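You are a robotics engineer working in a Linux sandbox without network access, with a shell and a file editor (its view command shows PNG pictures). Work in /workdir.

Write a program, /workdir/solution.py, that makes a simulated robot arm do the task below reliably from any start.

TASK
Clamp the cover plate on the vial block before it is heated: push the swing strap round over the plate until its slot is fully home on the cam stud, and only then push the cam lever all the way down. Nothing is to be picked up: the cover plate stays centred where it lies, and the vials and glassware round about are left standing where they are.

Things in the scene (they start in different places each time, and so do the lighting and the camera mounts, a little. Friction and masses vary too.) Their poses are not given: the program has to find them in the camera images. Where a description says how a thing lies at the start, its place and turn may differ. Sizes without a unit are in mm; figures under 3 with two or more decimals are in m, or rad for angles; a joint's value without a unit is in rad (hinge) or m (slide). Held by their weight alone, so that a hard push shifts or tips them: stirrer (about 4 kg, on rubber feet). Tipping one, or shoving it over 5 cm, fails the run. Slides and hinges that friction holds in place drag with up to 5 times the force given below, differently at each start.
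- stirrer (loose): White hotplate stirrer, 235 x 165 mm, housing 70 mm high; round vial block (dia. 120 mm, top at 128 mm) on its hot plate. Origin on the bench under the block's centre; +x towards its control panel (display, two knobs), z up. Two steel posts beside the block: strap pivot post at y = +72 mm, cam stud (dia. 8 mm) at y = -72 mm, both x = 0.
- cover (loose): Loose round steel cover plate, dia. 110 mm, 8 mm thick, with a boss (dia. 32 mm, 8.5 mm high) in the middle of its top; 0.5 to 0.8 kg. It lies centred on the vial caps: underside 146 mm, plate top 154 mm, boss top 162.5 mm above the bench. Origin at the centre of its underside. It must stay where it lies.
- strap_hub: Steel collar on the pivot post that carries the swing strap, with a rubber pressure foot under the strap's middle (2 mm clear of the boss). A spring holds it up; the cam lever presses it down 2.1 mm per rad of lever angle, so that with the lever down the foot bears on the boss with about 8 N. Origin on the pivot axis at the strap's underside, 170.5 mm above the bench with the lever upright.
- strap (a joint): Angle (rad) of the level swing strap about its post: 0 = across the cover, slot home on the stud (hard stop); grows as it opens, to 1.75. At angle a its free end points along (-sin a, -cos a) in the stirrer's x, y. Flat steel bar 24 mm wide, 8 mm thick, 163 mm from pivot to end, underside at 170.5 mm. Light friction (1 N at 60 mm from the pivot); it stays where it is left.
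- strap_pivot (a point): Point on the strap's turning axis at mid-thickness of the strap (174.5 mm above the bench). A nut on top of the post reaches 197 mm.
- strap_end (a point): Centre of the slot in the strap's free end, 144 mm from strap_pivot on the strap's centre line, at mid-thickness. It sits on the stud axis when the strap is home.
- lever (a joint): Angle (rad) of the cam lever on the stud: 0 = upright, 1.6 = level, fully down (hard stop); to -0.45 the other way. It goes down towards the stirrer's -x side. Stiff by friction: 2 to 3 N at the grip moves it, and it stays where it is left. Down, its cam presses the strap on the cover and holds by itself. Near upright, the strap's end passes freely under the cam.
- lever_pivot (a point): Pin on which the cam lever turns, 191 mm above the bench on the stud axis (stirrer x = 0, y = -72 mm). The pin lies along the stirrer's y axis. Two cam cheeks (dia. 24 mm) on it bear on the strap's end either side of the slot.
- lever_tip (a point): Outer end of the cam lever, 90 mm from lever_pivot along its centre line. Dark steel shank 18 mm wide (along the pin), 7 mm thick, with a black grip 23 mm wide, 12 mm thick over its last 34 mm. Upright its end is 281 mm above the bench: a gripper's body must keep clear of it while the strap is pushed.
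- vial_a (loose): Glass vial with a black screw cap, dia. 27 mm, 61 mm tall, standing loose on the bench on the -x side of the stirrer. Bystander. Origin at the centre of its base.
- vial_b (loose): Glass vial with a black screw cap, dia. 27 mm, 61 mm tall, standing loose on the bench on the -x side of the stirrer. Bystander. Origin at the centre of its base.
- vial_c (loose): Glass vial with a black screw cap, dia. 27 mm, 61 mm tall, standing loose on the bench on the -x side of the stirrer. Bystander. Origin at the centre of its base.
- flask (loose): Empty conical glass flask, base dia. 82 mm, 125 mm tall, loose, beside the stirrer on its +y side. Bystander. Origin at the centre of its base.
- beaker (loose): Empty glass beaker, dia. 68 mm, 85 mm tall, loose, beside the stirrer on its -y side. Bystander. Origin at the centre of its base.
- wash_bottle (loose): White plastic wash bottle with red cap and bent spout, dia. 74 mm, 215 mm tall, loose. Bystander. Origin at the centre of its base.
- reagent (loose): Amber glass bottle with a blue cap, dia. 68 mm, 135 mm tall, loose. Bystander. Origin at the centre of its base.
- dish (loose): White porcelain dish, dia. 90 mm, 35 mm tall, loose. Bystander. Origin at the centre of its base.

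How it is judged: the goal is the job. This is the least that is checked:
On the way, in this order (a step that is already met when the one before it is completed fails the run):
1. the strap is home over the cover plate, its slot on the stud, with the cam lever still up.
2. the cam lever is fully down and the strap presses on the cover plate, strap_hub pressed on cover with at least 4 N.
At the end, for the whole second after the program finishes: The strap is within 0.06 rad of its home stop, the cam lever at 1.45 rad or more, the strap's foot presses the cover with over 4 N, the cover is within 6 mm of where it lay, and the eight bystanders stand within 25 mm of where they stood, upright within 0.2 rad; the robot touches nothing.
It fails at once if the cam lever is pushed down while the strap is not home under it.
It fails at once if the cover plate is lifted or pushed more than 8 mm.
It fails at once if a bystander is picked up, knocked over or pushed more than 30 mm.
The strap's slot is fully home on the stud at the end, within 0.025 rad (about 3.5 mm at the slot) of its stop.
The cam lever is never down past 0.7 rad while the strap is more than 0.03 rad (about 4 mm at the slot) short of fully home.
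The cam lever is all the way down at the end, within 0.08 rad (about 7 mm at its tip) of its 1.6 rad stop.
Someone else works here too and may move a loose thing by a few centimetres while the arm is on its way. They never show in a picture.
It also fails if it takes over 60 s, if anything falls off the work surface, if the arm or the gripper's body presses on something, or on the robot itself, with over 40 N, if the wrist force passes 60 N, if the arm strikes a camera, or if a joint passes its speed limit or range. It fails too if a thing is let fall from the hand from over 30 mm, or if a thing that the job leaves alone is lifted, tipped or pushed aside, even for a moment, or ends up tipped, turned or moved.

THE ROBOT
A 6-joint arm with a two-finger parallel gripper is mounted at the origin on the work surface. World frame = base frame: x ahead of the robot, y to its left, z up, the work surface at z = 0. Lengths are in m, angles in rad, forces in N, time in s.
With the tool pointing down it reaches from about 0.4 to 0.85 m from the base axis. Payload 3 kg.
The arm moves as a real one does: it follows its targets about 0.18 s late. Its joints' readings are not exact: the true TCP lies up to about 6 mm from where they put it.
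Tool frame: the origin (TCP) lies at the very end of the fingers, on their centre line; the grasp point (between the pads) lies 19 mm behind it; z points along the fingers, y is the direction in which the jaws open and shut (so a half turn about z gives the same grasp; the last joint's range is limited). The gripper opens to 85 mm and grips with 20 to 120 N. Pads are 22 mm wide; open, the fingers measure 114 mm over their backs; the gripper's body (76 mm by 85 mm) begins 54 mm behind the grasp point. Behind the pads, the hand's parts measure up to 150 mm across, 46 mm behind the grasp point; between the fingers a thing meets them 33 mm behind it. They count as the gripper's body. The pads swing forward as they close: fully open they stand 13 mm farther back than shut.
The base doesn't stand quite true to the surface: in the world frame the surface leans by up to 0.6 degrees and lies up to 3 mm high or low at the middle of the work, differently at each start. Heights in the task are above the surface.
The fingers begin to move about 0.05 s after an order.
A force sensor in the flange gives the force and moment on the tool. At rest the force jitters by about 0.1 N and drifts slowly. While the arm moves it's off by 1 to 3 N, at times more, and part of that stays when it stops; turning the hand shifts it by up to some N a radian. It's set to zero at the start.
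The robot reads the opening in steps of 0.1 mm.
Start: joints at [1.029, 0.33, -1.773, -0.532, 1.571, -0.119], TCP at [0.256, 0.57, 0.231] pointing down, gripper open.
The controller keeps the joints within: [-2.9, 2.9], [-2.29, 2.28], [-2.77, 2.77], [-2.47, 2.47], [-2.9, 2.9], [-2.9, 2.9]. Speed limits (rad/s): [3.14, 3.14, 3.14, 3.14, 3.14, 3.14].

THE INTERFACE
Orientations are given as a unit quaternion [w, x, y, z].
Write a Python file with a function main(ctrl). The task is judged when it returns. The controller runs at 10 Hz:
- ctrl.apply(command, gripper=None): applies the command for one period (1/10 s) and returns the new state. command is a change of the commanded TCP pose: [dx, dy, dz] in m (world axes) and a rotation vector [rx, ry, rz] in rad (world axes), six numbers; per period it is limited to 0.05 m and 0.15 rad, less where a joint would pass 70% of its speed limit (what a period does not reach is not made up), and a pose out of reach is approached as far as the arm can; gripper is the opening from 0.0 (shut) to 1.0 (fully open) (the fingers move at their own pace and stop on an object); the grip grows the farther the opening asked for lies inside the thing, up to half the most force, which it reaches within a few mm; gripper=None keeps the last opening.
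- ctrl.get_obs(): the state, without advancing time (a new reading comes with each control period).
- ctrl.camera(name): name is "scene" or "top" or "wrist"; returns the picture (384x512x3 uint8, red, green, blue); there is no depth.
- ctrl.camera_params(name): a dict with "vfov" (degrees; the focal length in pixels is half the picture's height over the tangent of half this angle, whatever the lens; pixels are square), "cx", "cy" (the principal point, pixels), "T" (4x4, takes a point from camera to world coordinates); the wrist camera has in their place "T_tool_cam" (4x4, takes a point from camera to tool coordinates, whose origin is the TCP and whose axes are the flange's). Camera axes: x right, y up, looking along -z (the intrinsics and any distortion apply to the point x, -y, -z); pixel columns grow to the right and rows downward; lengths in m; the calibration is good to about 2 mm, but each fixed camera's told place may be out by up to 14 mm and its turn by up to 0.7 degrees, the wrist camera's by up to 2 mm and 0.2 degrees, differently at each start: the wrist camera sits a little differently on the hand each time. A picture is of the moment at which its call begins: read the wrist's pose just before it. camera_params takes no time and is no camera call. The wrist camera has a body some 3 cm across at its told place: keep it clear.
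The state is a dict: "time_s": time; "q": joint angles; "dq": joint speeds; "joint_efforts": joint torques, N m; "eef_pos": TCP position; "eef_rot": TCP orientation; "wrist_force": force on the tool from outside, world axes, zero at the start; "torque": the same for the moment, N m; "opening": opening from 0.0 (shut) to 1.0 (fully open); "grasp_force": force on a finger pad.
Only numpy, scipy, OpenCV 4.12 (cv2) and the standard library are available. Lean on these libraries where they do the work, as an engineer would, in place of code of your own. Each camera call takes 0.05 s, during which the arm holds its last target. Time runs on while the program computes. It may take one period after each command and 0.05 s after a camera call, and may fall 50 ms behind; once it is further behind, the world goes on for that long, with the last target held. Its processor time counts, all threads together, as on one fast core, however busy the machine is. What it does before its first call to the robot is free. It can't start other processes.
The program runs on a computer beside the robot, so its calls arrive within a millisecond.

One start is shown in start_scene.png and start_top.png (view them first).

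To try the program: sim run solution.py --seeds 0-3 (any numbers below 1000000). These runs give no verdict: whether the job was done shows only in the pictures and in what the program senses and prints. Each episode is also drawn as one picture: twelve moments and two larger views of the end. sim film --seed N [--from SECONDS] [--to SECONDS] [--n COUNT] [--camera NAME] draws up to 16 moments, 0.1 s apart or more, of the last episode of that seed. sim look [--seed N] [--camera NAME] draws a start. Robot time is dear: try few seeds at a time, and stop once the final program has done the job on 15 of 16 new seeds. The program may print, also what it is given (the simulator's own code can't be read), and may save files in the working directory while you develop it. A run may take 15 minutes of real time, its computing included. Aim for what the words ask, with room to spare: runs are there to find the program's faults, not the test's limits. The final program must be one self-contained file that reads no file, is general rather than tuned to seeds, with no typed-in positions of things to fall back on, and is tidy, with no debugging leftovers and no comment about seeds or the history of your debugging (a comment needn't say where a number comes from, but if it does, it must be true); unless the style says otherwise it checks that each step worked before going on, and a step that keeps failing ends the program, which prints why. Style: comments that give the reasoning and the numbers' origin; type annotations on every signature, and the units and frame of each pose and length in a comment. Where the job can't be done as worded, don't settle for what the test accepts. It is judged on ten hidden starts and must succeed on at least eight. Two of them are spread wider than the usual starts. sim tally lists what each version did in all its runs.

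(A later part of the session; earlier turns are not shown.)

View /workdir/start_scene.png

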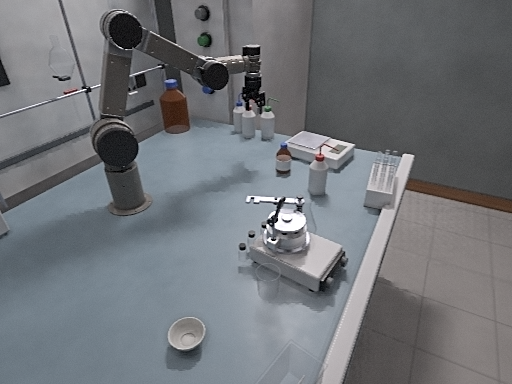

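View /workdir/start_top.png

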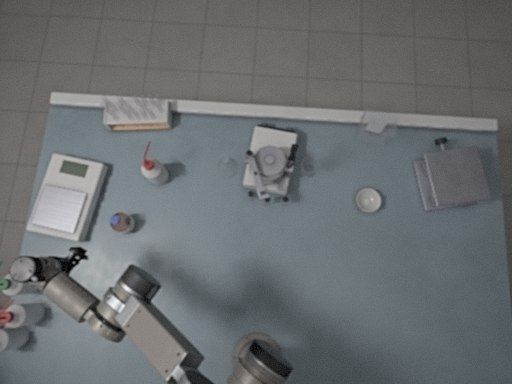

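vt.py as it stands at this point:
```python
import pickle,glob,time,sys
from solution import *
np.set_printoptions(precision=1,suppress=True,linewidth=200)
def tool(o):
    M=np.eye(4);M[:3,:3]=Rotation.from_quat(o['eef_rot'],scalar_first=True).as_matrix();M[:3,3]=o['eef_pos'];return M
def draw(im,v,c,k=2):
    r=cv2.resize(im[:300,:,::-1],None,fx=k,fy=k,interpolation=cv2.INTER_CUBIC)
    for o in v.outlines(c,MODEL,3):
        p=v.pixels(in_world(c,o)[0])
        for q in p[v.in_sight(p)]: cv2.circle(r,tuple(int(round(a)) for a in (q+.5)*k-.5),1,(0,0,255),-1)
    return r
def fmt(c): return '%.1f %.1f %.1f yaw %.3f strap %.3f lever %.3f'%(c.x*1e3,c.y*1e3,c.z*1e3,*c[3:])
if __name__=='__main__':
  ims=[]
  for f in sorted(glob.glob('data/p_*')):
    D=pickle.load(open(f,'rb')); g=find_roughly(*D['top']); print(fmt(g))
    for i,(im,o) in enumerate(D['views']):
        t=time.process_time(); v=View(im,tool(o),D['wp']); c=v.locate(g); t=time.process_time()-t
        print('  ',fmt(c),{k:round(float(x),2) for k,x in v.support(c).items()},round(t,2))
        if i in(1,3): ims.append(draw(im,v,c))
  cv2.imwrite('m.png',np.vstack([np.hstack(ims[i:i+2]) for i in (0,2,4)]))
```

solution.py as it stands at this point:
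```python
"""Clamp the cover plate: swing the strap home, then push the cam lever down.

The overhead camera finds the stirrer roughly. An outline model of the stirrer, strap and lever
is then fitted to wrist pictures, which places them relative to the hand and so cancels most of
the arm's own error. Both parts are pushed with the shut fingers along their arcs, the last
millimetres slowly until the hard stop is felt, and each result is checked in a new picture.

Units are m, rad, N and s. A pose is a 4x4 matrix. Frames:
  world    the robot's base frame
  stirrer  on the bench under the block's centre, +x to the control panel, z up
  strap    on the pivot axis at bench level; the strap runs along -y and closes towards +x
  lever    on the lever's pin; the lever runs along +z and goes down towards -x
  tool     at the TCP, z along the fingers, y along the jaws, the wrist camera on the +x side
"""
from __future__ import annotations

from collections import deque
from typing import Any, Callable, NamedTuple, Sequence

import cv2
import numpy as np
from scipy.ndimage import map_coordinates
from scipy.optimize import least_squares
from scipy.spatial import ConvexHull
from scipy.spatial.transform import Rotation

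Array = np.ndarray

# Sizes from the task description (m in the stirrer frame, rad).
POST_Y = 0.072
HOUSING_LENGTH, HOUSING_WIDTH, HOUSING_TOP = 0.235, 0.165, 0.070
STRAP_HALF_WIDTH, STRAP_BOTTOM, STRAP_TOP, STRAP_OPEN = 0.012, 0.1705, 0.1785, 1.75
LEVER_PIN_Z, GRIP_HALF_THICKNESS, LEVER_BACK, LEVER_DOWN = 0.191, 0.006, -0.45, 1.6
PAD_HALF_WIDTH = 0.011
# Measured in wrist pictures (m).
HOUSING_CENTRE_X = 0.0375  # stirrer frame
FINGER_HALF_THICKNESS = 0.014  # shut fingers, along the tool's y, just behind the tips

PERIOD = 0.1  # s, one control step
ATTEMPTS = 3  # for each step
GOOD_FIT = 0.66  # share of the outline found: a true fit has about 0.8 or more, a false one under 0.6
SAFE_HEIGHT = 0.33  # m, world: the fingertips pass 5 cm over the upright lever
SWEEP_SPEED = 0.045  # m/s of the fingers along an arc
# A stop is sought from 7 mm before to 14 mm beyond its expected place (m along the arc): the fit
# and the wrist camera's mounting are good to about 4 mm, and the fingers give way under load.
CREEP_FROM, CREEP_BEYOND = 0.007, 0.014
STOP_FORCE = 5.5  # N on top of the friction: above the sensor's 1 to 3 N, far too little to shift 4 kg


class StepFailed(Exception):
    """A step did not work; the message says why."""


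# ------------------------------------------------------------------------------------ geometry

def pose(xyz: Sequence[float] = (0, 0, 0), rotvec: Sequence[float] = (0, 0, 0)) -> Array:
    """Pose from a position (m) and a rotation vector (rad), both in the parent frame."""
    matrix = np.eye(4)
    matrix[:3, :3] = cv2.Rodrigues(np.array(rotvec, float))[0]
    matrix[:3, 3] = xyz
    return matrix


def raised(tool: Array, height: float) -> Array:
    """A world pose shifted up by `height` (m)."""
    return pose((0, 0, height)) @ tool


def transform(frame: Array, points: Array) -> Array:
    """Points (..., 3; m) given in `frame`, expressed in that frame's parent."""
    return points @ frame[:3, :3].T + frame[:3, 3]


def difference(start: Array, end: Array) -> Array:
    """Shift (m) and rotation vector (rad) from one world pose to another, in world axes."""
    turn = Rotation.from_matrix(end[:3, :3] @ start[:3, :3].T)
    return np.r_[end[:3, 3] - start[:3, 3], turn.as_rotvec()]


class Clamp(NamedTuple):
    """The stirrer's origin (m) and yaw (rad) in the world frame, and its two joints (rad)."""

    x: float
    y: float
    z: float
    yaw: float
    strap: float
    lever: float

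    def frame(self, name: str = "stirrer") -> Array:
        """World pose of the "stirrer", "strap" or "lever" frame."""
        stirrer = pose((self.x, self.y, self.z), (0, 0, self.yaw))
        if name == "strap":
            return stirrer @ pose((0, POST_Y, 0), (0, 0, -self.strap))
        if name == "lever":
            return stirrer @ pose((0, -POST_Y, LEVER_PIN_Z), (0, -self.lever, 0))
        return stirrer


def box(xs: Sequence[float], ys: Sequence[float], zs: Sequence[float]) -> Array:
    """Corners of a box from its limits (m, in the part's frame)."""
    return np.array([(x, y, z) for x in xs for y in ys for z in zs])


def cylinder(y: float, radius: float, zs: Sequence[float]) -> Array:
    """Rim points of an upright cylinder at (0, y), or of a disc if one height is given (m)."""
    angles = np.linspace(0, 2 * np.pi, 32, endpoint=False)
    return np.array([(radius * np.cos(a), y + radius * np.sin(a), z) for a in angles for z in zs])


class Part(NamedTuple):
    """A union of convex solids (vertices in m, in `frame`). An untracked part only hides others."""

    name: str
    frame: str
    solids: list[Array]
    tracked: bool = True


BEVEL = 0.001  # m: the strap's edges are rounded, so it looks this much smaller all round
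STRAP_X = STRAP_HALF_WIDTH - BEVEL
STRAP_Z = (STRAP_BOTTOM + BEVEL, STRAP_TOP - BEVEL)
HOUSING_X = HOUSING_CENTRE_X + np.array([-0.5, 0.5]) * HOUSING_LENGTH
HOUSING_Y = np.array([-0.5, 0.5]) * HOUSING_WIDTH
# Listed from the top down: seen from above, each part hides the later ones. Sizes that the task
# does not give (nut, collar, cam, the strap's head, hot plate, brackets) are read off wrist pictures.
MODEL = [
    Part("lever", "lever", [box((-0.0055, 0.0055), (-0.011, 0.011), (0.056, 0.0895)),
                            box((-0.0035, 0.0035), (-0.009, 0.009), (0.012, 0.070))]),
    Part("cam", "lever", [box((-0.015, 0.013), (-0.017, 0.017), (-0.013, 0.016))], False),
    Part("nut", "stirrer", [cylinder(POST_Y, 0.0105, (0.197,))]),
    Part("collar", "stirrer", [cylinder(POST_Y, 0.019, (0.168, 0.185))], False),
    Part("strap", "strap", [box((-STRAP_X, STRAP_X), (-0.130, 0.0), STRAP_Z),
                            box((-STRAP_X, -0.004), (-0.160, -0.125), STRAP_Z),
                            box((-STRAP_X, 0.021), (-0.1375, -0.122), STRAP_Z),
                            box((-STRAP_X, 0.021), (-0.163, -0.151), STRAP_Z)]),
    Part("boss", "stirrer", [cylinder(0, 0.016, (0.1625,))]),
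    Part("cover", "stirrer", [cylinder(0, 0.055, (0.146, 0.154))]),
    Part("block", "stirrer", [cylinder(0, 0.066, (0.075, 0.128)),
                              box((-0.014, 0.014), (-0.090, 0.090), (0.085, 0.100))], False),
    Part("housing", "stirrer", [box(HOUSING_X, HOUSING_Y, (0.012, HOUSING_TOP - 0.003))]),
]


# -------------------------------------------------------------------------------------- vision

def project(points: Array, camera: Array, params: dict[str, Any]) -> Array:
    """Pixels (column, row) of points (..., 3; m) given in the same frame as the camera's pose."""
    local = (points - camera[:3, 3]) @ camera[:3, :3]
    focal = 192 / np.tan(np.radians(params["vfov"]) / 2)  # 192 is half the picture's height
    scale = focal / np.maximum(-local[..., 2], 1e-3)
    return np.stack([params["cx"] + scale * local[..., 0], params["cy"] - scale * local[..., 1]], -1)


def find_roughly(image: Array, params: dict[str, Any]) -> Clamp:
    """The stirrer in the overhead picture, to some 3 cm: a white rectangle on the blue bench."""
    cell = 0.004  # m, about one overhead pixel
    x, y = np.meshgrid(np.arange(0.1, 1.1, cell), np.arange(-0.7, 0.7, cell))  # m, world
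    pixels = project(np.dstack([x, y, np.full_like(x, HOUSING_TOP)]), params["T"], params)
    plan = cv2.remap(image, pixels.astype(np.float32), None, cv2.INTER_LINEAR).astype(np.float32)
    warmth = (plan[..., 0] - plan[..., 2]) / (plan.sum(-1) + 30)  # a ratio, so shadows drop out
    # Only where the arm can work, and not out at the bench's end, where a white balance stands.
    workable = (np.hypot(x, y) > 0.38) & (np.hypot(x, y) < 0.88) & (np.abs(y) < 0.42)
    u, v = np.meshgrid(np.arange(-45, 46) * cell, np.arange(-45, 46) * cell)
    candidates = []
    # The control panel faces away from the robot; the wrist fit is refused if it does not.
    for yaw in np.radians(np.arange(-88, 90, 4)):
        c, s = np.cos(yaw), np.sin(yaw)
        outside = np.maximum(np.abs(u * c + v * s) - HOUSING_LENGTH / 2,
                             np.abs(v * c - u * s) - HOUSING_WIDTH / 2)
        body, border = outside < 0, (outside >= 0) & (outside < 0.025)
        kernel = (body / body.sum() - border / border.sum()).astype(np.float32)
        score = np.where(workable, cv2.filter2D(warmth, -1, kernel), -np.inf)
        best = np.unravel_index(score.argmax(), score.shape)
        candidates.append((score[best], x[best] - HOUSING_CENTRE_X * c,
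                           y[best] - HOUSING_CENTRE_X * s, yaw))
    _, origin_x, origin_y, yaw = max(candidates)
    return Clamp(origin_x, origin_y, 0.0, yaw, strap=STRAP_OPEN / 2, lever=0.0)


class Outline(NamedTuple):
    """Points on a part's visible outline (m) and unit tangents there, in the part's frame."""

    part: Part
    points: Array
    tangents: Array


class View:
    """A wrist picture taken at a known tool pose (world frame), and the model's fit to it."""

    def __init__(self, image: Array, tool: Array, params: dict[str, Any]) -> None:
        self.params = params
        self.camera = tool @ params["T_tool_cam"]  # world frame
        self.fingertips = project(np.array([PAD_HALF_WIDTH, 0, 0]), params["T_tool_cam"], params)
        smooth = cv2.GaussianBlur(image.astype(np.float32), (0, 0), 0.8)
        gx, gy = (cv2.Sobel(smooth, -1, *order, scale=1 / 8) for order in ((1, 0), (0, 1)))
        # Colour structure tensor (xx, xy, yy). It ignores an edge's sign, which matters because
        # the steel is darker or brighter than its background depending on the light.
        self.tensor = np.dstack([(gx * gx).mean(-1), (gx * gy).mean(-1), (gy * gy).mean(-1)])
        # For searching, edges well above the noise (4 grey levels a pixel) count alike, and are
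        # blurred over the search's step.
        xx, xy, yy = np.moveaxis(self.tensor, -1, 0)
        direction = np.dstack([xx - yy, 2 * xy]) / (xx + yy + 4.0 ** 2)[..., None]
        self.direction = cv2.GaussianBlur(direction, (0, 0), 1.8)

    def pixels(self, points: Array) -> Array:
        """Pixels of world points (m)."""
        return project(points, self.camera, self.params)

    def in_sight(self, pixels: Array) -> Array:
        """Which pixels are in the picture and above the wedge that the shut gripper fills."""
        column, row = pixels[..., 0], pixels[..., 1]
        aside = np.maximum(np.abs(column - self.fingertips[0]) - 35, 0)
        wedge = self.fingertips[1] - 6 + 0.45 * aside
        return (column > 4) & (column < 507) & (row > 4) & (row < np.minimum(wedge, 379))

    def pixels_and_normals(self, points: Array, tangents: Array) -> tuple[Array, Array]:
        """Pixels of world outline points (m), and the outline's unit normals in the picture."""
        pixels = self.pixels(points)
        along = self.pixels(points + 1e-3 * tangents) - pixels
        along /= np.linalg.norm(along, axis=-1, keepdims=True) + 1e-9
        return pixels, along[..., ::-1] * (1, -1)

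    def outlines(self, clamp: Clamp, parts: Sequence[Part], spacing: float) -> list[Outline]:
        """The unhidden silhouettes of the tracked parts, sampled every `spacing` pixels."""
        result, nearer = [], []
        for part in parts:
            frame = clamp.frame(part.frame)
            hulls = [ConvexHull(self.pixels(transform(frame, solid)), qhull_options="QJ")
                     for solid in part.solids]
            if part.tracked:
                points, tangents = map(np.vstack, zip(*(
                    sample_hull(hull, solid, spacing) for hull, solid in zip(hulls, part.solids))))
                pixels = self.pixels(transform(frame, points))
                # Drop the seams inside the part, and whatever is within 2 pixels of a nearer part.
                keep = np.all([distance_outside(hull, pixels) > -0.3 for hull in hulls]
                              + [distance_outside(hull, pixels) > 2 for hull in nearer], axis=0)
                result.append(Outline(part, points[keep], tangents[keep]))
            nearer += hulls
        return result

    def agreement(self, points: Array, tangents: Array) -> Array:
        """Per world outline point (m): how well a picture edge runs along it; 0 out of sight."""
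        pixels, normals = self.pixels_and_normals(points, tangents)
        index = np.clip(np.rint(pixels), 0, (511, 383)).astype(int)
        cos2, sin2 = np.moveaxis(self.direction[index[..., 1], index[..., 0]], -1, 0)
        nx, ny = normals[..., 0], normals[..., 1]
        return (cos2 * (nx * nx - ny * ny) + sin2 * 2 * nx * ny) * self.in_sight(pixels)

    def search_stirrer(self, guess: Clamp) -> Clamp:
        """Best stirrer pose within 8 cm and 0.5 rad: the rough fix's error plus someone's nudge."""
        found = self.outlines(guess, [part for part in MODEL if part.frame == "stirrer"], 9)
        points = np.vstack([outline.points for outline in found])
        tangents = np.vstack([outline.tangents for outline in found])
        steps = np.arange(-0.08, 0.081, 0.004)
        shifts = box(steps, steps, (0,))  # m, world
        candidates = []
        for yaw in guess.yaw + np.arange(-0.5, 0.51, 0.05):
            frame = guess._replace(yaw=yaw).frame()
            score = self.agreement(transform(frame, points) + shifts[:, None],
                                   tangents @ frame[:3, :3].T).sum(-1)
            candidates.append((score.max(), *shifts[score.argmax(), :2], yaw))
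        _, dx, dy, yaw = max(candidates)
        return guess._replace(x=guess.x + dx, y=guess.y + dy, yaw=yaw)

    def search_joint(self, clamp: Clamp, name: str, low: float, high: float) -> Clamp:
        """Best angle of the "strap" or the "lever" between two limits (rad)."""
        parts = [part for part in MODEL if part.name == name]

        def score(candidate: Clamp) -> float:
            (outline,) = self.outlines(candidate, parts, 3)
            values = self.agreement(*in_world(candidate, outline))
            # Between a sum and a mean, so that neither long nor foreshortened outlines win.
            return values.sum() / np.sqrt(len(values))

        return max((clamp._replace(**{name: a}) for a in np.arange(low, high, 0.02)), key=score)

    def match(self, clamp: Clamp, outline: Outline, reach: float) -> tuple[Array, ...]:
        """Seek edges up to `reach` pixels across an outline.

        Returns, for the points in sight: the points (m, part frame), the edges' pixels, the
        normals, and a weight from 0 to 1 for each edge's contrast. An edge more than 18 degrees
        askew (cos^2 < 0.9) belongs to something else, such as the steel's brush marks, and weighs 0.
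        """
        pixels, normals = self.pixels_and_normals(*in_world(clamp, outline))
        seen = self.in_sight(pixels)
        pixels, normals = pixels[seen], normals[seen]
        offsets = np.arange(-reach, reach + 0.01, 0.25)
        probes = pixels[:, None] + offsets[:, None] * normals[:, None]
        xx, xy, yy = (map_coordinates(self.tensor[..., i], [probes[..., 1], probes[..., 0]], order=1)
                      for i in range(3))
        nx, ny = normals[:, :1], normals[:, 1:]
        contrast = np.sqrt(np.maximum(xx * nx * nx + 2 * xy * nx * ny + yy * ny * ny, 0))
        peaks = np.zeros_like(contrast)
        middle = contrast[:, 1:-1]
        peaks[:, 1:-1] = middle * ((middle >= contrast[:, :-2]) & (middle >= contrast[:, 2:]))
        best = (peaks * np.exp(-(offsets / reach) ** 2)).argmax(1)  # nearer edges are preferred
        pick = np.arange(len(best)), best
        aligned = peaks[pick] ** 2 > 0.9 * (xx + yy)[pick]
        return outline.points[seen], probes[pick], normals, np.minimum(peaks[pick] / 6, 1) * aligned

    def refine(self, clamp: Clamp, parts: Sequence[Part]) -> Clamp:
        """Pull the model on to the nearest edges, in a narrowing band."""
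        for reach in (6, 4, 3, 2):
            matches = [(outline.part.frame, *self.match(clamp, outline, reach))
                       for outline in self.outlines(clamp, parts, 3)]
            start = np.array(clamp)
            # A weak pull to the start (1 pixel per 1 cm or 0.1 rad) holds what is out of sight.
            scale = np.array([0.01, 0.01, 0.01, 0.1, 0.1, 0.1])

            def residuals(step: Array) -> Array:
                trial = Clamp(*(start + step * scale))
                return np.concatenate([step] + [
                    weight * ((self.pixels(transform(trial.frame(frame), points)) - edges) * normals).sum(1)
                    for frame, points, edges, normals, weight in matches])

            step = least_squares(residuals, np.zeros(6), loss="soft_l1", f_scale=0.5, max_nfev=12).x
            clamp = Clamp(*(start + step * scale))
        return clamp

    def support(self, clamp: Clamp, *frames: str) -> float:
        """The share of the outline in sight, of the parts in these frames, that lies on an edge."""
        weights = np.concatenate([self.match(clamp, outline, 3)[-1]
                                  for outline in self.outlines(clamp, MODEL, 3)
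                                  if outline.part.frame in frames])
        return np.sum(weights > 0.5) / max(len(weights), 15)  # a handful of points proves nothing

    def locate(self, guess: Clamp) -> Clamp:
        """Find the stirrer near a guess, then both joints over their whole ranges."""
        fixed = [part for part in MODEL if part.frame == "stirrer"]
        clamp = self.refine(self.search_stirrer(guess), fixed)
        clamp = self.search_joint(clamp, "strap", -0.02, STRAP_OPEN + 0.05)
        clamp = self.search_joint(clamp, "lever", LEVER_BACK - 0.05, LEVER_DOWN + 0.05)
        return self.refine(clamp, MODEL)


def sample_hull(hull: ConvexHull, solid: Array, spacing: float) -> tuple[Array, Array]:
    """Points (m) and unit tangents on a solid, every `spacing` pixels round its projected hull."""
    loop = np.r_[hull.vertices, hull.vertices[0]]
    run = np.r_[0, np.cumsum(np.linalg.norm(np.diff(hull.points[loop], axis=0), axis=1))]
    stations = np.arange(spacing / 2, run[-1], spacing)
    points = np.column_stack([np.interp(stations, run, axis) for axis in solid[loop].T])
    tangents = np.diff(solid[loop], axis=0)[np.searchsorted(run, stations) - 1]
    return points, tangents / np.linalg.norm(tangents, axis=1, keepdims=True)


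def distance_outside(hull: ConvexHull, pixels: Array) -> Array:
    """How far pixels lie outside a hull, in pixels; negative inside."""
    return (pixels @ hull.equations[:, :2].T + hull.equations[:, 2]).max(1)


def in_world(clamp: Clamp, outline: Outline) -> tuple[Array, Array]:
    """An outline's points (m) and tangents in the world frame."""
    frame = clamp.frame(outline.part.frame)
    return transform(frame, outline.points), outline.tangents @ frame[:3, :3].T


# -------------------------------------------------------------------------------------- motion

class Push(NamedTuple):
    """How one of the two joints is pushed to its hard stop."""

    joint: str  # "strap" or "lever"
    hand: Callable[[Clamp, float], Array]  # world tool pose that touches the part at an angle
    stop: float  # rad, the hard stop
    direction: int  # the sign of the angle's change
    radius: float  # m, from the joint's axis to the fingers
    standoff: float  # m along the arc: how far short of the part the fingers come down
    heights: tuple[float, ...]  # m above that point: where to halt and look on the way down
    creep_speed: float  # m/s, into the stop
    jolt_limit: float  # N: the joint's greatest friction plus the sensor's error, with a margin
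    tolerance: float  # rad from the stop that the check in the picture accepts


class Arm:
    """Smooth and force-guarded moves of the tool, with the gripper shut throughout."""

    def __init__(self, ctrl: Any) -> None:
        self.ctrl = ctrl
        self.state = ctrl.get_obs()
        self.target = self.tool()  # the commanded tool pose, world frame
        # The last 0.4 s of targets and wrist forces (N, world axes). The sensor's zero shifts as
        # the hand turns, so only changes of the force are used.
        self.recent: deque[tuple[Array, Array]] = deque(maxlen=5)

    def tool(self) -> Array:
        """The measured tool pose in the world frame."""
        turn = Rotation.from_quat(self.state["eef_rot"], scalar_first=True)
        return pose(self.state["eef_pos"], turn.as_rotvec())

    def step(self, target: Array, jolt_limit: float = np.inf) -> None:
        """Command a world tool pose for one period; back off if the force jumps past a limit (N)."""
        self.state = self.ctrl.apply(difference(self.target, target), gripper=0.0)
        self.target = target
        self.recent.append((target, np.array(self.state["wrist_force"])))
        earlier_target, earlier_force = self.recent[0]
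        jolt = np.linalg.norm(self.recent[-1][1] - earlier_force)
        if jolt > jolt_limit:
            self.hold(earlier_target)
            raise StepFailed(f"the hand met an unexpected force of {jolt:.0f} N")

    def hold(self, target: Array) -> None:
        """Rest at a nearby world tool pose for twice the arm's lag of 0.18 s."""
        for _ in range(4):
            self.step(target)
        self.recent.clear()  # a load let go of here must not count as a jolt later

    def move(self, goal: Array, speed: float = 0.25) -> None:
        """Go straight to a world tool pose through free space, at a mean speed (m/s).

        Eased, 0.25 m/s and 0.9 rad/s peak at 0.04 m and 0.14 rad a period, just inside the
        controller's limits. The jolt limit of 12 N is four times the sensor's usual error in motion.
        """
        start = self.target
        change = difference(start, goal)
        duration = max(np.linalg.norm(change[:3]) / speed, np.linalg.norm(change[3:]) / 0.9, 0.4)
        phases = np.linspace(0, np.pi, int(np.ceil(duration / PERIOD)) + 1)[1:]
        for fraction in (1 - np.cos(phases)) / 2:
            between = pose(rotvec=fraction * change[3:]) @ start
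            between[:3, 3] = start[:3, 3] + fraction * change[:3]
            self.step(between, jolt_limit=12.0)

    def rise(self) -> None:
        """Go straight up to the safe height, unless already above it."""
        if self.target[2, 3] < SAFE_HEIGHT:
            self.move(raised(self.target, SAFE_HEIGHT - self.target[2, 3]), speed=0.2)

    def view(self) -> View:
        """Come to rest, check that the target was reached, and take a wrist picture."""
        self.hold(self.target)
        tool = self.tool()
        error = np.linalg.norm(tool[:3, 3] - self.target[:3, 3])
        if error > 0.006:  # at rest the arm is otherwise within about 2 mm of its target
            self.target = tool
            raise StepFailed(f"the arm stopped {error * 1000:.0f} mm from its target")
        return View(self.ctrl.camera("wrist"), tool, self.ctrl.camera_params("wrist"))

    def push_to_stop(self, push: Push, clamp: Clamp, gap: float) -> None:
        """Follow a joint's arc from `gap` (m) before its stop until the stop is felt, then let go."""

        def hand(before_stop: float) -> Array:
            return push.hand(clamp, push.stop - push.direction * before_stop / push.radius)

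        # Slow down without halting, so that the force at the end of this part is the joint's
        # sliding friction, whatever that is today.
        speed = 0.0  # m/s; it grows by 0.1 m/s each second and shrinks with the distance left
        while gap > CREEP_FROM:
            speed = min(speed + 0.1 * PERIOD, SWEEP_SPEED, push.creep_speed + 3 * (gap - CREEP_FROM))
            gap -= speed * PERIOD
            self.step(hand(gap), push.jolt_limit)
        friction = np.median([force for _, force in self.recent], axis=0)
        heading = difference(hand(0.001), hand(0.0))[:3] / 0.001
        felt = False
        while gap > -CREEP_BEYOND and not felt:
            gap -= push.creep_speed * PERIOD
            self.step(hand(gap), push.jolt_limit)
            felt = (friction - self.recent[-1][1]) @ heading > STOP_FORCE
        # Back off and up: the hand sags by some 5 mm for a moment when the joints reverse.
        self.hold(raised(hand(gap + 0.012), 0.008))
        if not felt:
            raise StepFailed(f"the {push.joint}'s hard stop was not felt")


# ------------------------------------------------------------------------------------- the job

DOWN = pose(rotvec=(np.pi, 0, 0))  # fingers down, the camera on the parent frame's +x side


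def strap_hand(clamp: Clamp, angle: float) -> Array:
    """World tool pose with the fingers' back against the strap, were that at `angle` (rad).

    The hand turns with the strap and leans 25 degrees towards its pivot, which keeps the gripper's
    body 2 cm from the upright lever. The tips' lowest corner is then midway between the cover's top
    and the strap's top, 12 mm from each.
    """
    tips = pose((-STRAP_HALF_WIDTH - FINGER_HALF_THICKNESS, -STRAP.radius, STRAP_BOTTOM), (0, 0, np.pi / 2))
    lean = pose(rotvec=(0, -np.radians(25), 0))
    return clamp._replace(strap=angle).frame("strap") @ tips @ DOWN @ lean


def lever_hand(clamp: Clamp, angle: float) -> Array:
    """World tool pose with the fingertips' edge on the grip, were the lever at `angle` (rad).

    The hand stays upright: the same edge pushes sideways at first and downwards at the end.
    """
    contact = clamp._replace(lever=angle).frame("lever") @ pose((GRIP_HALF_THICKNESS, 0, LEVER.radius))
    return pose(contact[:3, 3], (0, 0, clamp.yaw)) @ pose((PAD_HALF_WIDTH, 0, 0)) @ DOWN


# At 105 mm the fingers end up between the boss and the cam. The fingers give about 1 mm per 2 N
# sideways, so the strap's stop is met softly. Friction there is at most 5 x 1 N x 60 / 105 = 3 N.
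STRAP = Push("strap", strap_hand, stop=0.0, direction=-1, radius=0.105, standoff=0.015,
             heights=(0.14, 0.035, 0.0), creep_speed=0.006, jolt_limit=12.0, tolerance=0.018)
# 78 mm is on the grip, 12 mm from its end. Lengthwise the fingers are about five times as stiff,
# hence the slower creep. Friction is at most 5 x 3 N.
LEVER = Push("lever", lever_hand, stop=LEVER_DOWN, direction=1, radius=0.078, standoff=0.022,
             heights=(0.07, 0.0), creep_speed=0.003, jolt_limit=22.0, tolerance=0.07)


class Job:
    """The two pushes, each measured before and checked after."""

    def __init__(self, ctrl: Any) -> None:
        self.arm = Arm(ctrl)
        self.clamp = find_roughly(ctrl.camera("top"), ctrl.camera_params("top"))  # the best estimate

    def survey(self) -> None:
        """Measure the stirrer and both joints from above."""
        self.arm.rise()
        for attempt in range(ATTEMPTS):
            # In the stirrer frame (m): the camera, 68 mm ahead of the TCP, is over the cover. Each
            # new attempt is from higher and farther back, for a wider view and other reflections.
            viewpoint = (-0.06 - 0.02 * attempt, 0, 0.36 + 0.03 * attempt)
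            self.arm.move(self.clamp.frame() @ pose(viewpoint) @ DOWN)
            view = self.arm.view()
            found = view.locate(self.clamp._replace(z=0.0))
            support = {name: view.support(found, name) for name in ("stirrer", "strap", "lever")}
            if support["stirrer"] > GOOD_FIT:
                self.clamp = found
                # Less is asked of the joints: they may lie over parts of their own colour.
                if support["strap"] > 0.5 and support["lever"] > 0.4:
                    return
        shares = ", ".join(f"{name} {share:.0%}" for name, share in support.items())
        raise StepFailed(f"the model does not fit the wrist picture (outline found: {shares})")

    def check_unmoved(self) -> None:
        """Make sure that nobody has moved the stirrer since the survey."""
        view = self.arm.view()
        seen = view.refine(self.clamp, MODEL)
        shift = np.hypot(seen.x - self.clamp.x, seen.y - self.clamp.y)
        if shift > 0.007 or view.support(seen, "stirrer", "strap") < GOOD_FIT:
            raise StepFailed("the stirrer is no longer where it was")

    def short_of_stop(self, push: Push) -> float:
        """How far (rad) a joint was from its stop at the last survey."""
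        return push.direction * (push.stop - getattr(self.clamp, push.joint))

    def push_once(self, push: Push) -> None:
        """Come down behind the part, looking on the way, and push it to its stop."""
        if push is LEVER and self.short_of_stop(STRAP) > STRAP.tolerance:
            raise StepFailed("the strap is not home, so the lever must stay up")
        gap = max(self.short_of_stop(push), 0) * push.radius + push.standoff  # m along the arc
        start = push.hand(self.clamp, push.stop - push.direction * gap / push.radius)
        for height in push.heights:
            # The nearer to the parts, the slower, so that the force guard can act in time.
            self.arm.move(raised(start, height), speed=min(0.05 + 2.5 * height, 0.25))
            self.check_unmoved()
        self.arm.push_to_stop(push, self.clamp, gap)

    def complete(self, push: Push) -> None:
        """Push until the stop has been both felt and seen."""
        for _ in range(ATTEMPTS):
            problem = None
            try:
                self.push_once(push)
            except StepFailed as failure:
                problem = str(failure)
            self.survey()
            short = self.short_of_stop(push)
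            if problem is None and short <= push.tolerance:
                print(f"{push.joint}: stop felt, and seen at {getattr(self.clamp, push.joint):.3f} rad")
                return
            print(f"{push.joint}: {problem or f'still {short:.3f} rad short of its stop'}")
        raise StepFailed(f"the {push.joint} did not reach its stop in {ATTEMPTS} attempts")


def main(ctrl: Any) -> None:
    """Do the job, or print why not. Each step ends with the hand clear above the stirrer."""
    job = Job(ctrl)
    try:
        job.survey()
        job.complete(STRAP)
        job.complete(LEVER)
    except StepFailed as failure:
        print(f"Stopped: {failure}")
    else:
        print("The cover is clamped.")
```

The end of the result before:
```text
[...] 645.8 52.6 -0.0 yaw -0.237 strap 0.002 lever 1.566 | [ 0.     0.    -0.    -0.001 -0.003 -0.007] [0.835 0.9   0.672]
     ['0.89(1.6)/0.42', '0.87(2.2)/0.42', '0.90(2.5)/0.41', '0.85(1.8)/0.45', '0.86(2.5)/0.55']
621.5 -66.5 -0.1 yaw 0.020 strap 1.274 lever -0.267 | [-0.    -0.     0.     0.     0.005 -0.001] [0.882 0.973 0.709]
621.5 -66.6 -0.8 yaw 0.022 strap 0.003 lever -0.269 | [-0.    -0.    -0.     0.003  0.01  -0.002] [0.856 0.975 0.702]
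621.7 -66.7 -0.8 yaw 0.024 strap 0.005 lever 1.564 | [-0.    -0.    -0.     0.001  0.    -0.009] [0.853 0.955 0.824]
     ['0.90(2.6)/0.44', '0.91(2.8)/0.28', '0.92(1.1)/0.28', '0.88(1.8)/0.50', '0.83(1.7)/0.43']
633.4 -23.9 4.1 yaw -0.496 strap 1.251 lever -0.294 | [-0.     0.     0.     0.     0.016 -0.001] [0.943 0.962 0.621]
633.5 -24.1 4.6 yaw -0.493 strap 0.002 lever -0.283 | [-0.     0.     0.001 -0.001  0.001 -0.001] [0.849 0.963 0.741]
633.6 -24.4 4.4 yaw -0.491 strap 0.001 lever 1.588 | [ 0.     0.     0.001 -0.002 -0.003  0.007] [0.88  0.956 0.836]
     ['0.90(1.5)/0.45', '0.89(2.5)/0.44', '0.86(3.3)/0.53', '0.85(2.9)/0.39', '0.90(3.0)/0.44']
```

```bash
cd /workdir; python3 - <<'E'
s=open('solution.py').read()
def rep(a,b):
    global s
    assert s.count(a)==1,a
    s=s.replace(a,b)
rep("GOOD_FIT = 0.66  # share of the outline found: a true fit has about 0.8 or more, a false one under 0.6\n","")
rep('''        if shift > 0.007 or view.support(seen, "stirrer", "strap") < GOOD_FIT:''','''        # Unmoved, the fit agrees to about 3 mm and finds over 80 % of the outline. A model that is
        # 1.5 cm or more out finds under 65 %.
        if shift > 0.007 or view.support(seen, "stirrer", "strap") < 0.72:''')
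a=s.index("    def survey(");b=s.index("    def check_unmoved(")
s=s[:a]+'''    def survey_from(self, viewpoint: Sequence[float]) -> None:
        """Measure the stirrer and both joints with the TCP at `viewpoint` (m, stirrer frame)."""
        self.arm.rise()
        self.arm.move(self.clamp.frame() @ pose(viewpoint) @ DOWN)
        view = self.arm.view()
        found = view.locate(self.clamp._replace(z=0.0))
        # A true fit finds about 85 % of the stirrer's and the strap's outline, and 65 % of the
        # lever's, whose shank lies over the equally dark cam.
        for name, least in (("stirrer", 0.6), ("strap", 0.5), ("lever", 0.3)):
            share = view.support(found, name)
            if share < least:
                raise StepFailed(f"only {share:.0%} of the {name}'s outline was found")
            self.clamp = found  # with the stirrer found, a new attempt is at least better aimed

    def survey(self) -> None:
        """Measure from above, with the camera (68 mm ahead of the TCP) over the cover."""
        for attempt in range(ATTEMPTS):
            try:
                # Each new attempt is higher and farther back: a wider view, and other reflections.
                self.survey_from((-0.06 - 0.02 * attempt, 0, 0.36 + 0.03 * attempt))
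                return
            except StepFailed as failure:
                print(f"survey: {failure}")
        raise StepFailed(f"the stirrer could not be measured in {ATTEMPTS} attempts")

'''+s[b:]
rep('''class Clamp(NamedTuple):''','''def changed(start: Array, change: Array) -> Array:
    """A world pose after a shift (m) and a rotation vector (rad) in world axes; see `difference`."""
    end = pose(rotvec=change[3:]) @ start
    end[:3, 3] = start[:3, 3] + change[:3]
    return end


class Clamp(NamedTuple):''')
rep('''            between = pose(rotvec=fraction * change[3:]) @ start
            between[:3, 3] = start[:3, 3] + fraction * change[:3]
            self.step(between, jolt_limit=12.0)''','''            self.step(changed(start, fraction * change), jolt_limit=12.0)''')
rep('''        self.state = self.ctrl.apply(difference(self.target, target), gripper=0.0)
        self.target = target
        self.recent.append((target, np''','''        change = difference(self.target, target)
        # The controller would silently drop what exceeds 0.05 m or 0.15 rad.
        change /= max(1.0, np.linalg.norm(change[:3]) / 0.05, np.linalg.norm(change[3:]) / 0.15)
        self.state = self.ctrl.apply(change, gripper=0.0)
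        self.target = changed(self.target, change)
        self.recent.append((self.target, np''')
rep('''"""Do the job, or print why not. Each step ends with the hand clear above the stirrer."""''','''"""Do the job, or print why not. The last survey leaves the hand clear above the stirrer."""''')
open('solution.py','w').write(s)
E
cat > inj.txt <<'E'

_main=main
def main(ctrl):
    n={'s':0,'p':0}
    sv=Job.survey; pt=Arm.push_to_stop
    def survey(j):
        sv(j); n['s']+=1; c=j.clamp
        print('   t=%.1f'%ctrl.get_obs()['time_s'],'%.1f %.1f %.1f yaw %.3f strap %.3f lever %.3f'%(c.x*1e3,c.y*1e3,c.z*1e3,*c[3:]))
        if n['s']==1: j.clamp=c._replace(x=c.x+.025,y=c.y-.015)
    def push(a,p,c,g):
        global STOP_FORCE
        n['p']+=1; STOP_FORCE=-9 if n['p'] in(1,3) else 5.5
        pt(a,p,c,g)
    Job.survey=survey; Arm.push_to_stop=push
    _main(ctrl)
E
cat solution.py inj.txt > dev.py; sim run dev.py --seeds 11
```

```bash
cd /workdir; for s in $(seq 20 67); do sim look --seed $s --camera top; done | awk '{print $2}' > looks.txt; python3 - <<'E'
from vt import *
tp=pickle.load(open('data/r_280834.pkl','rb'))['tp']; ims=[];C=[]
for f in open('looks.txt').read().split():
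    im=cv2.imread(f); c=find_roughly(im[...,::-1].copy(),tp); C.append(c[:4])
    p=project(transform(c.frame(),box(HOUSING_X,HOUSING_Y,(.07,))),tp['T'],tp)[[0,1,3,2]]
    cv2.polylines(im,[p.round().astype('i4')],True,(0,0,255)); ims.append(im[90:290,130:380])
np.set_printoptions(precision=2);print(np.min(C,0),np.max(C,0))
cv2.imwrite('m.png',np.vstack([np.hstack(ims[i:i+8]) for i in range(0,48,8)]))
E
```

View /workdir/m.png

```text
seed 11: ran (50.39 s, 5.19 s of it while the program computed)
  peaks (forces smoothed over 0.04 s; joint_speed as a share of its limit): {'wrist_N': 10.49, 'joint_speed': 0.39}
  printed:
       t=4.5 582.5 -72.4 -1.9 yaw -0.874 strap 1.429 lever -0.057
       t=7.6 582.1 -72.8 -1.9 yaw -0.873 strap 1.414 lever -0.053
    strap: the stirrer is no longer where it was
       t=19.3 582.4 -72.5 -2.8 yaw -0.873 strap 0.079 lever -0.057
    strap: still 0.079 rad short of its stop
       t=30.9 582.3 -72.5 -1.8 yaw -0.872 strap -0.003 lever -0.056
    strap: stop felt, and seen at -0.003 rad
       t=40.6 582.3 -72.7 -1.6 yaw -0.868 strap 0.005 lever 1.501
    lever: still 0.099 rad short of its stop
       t=49.1 582.3 -72.9 -2.3 yaw -0.869 strap 0.005 lever 1.565
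    lever: stop felt, and seen at 1.565 rad
    The cover is clamped.
seed 11 drawn, picture: /workdir/pics/film_14_11.png
1 run
```

```text
[ 0.06 -0.19  0.   -0.84] [0.69 0.41 0.   0.98]
```

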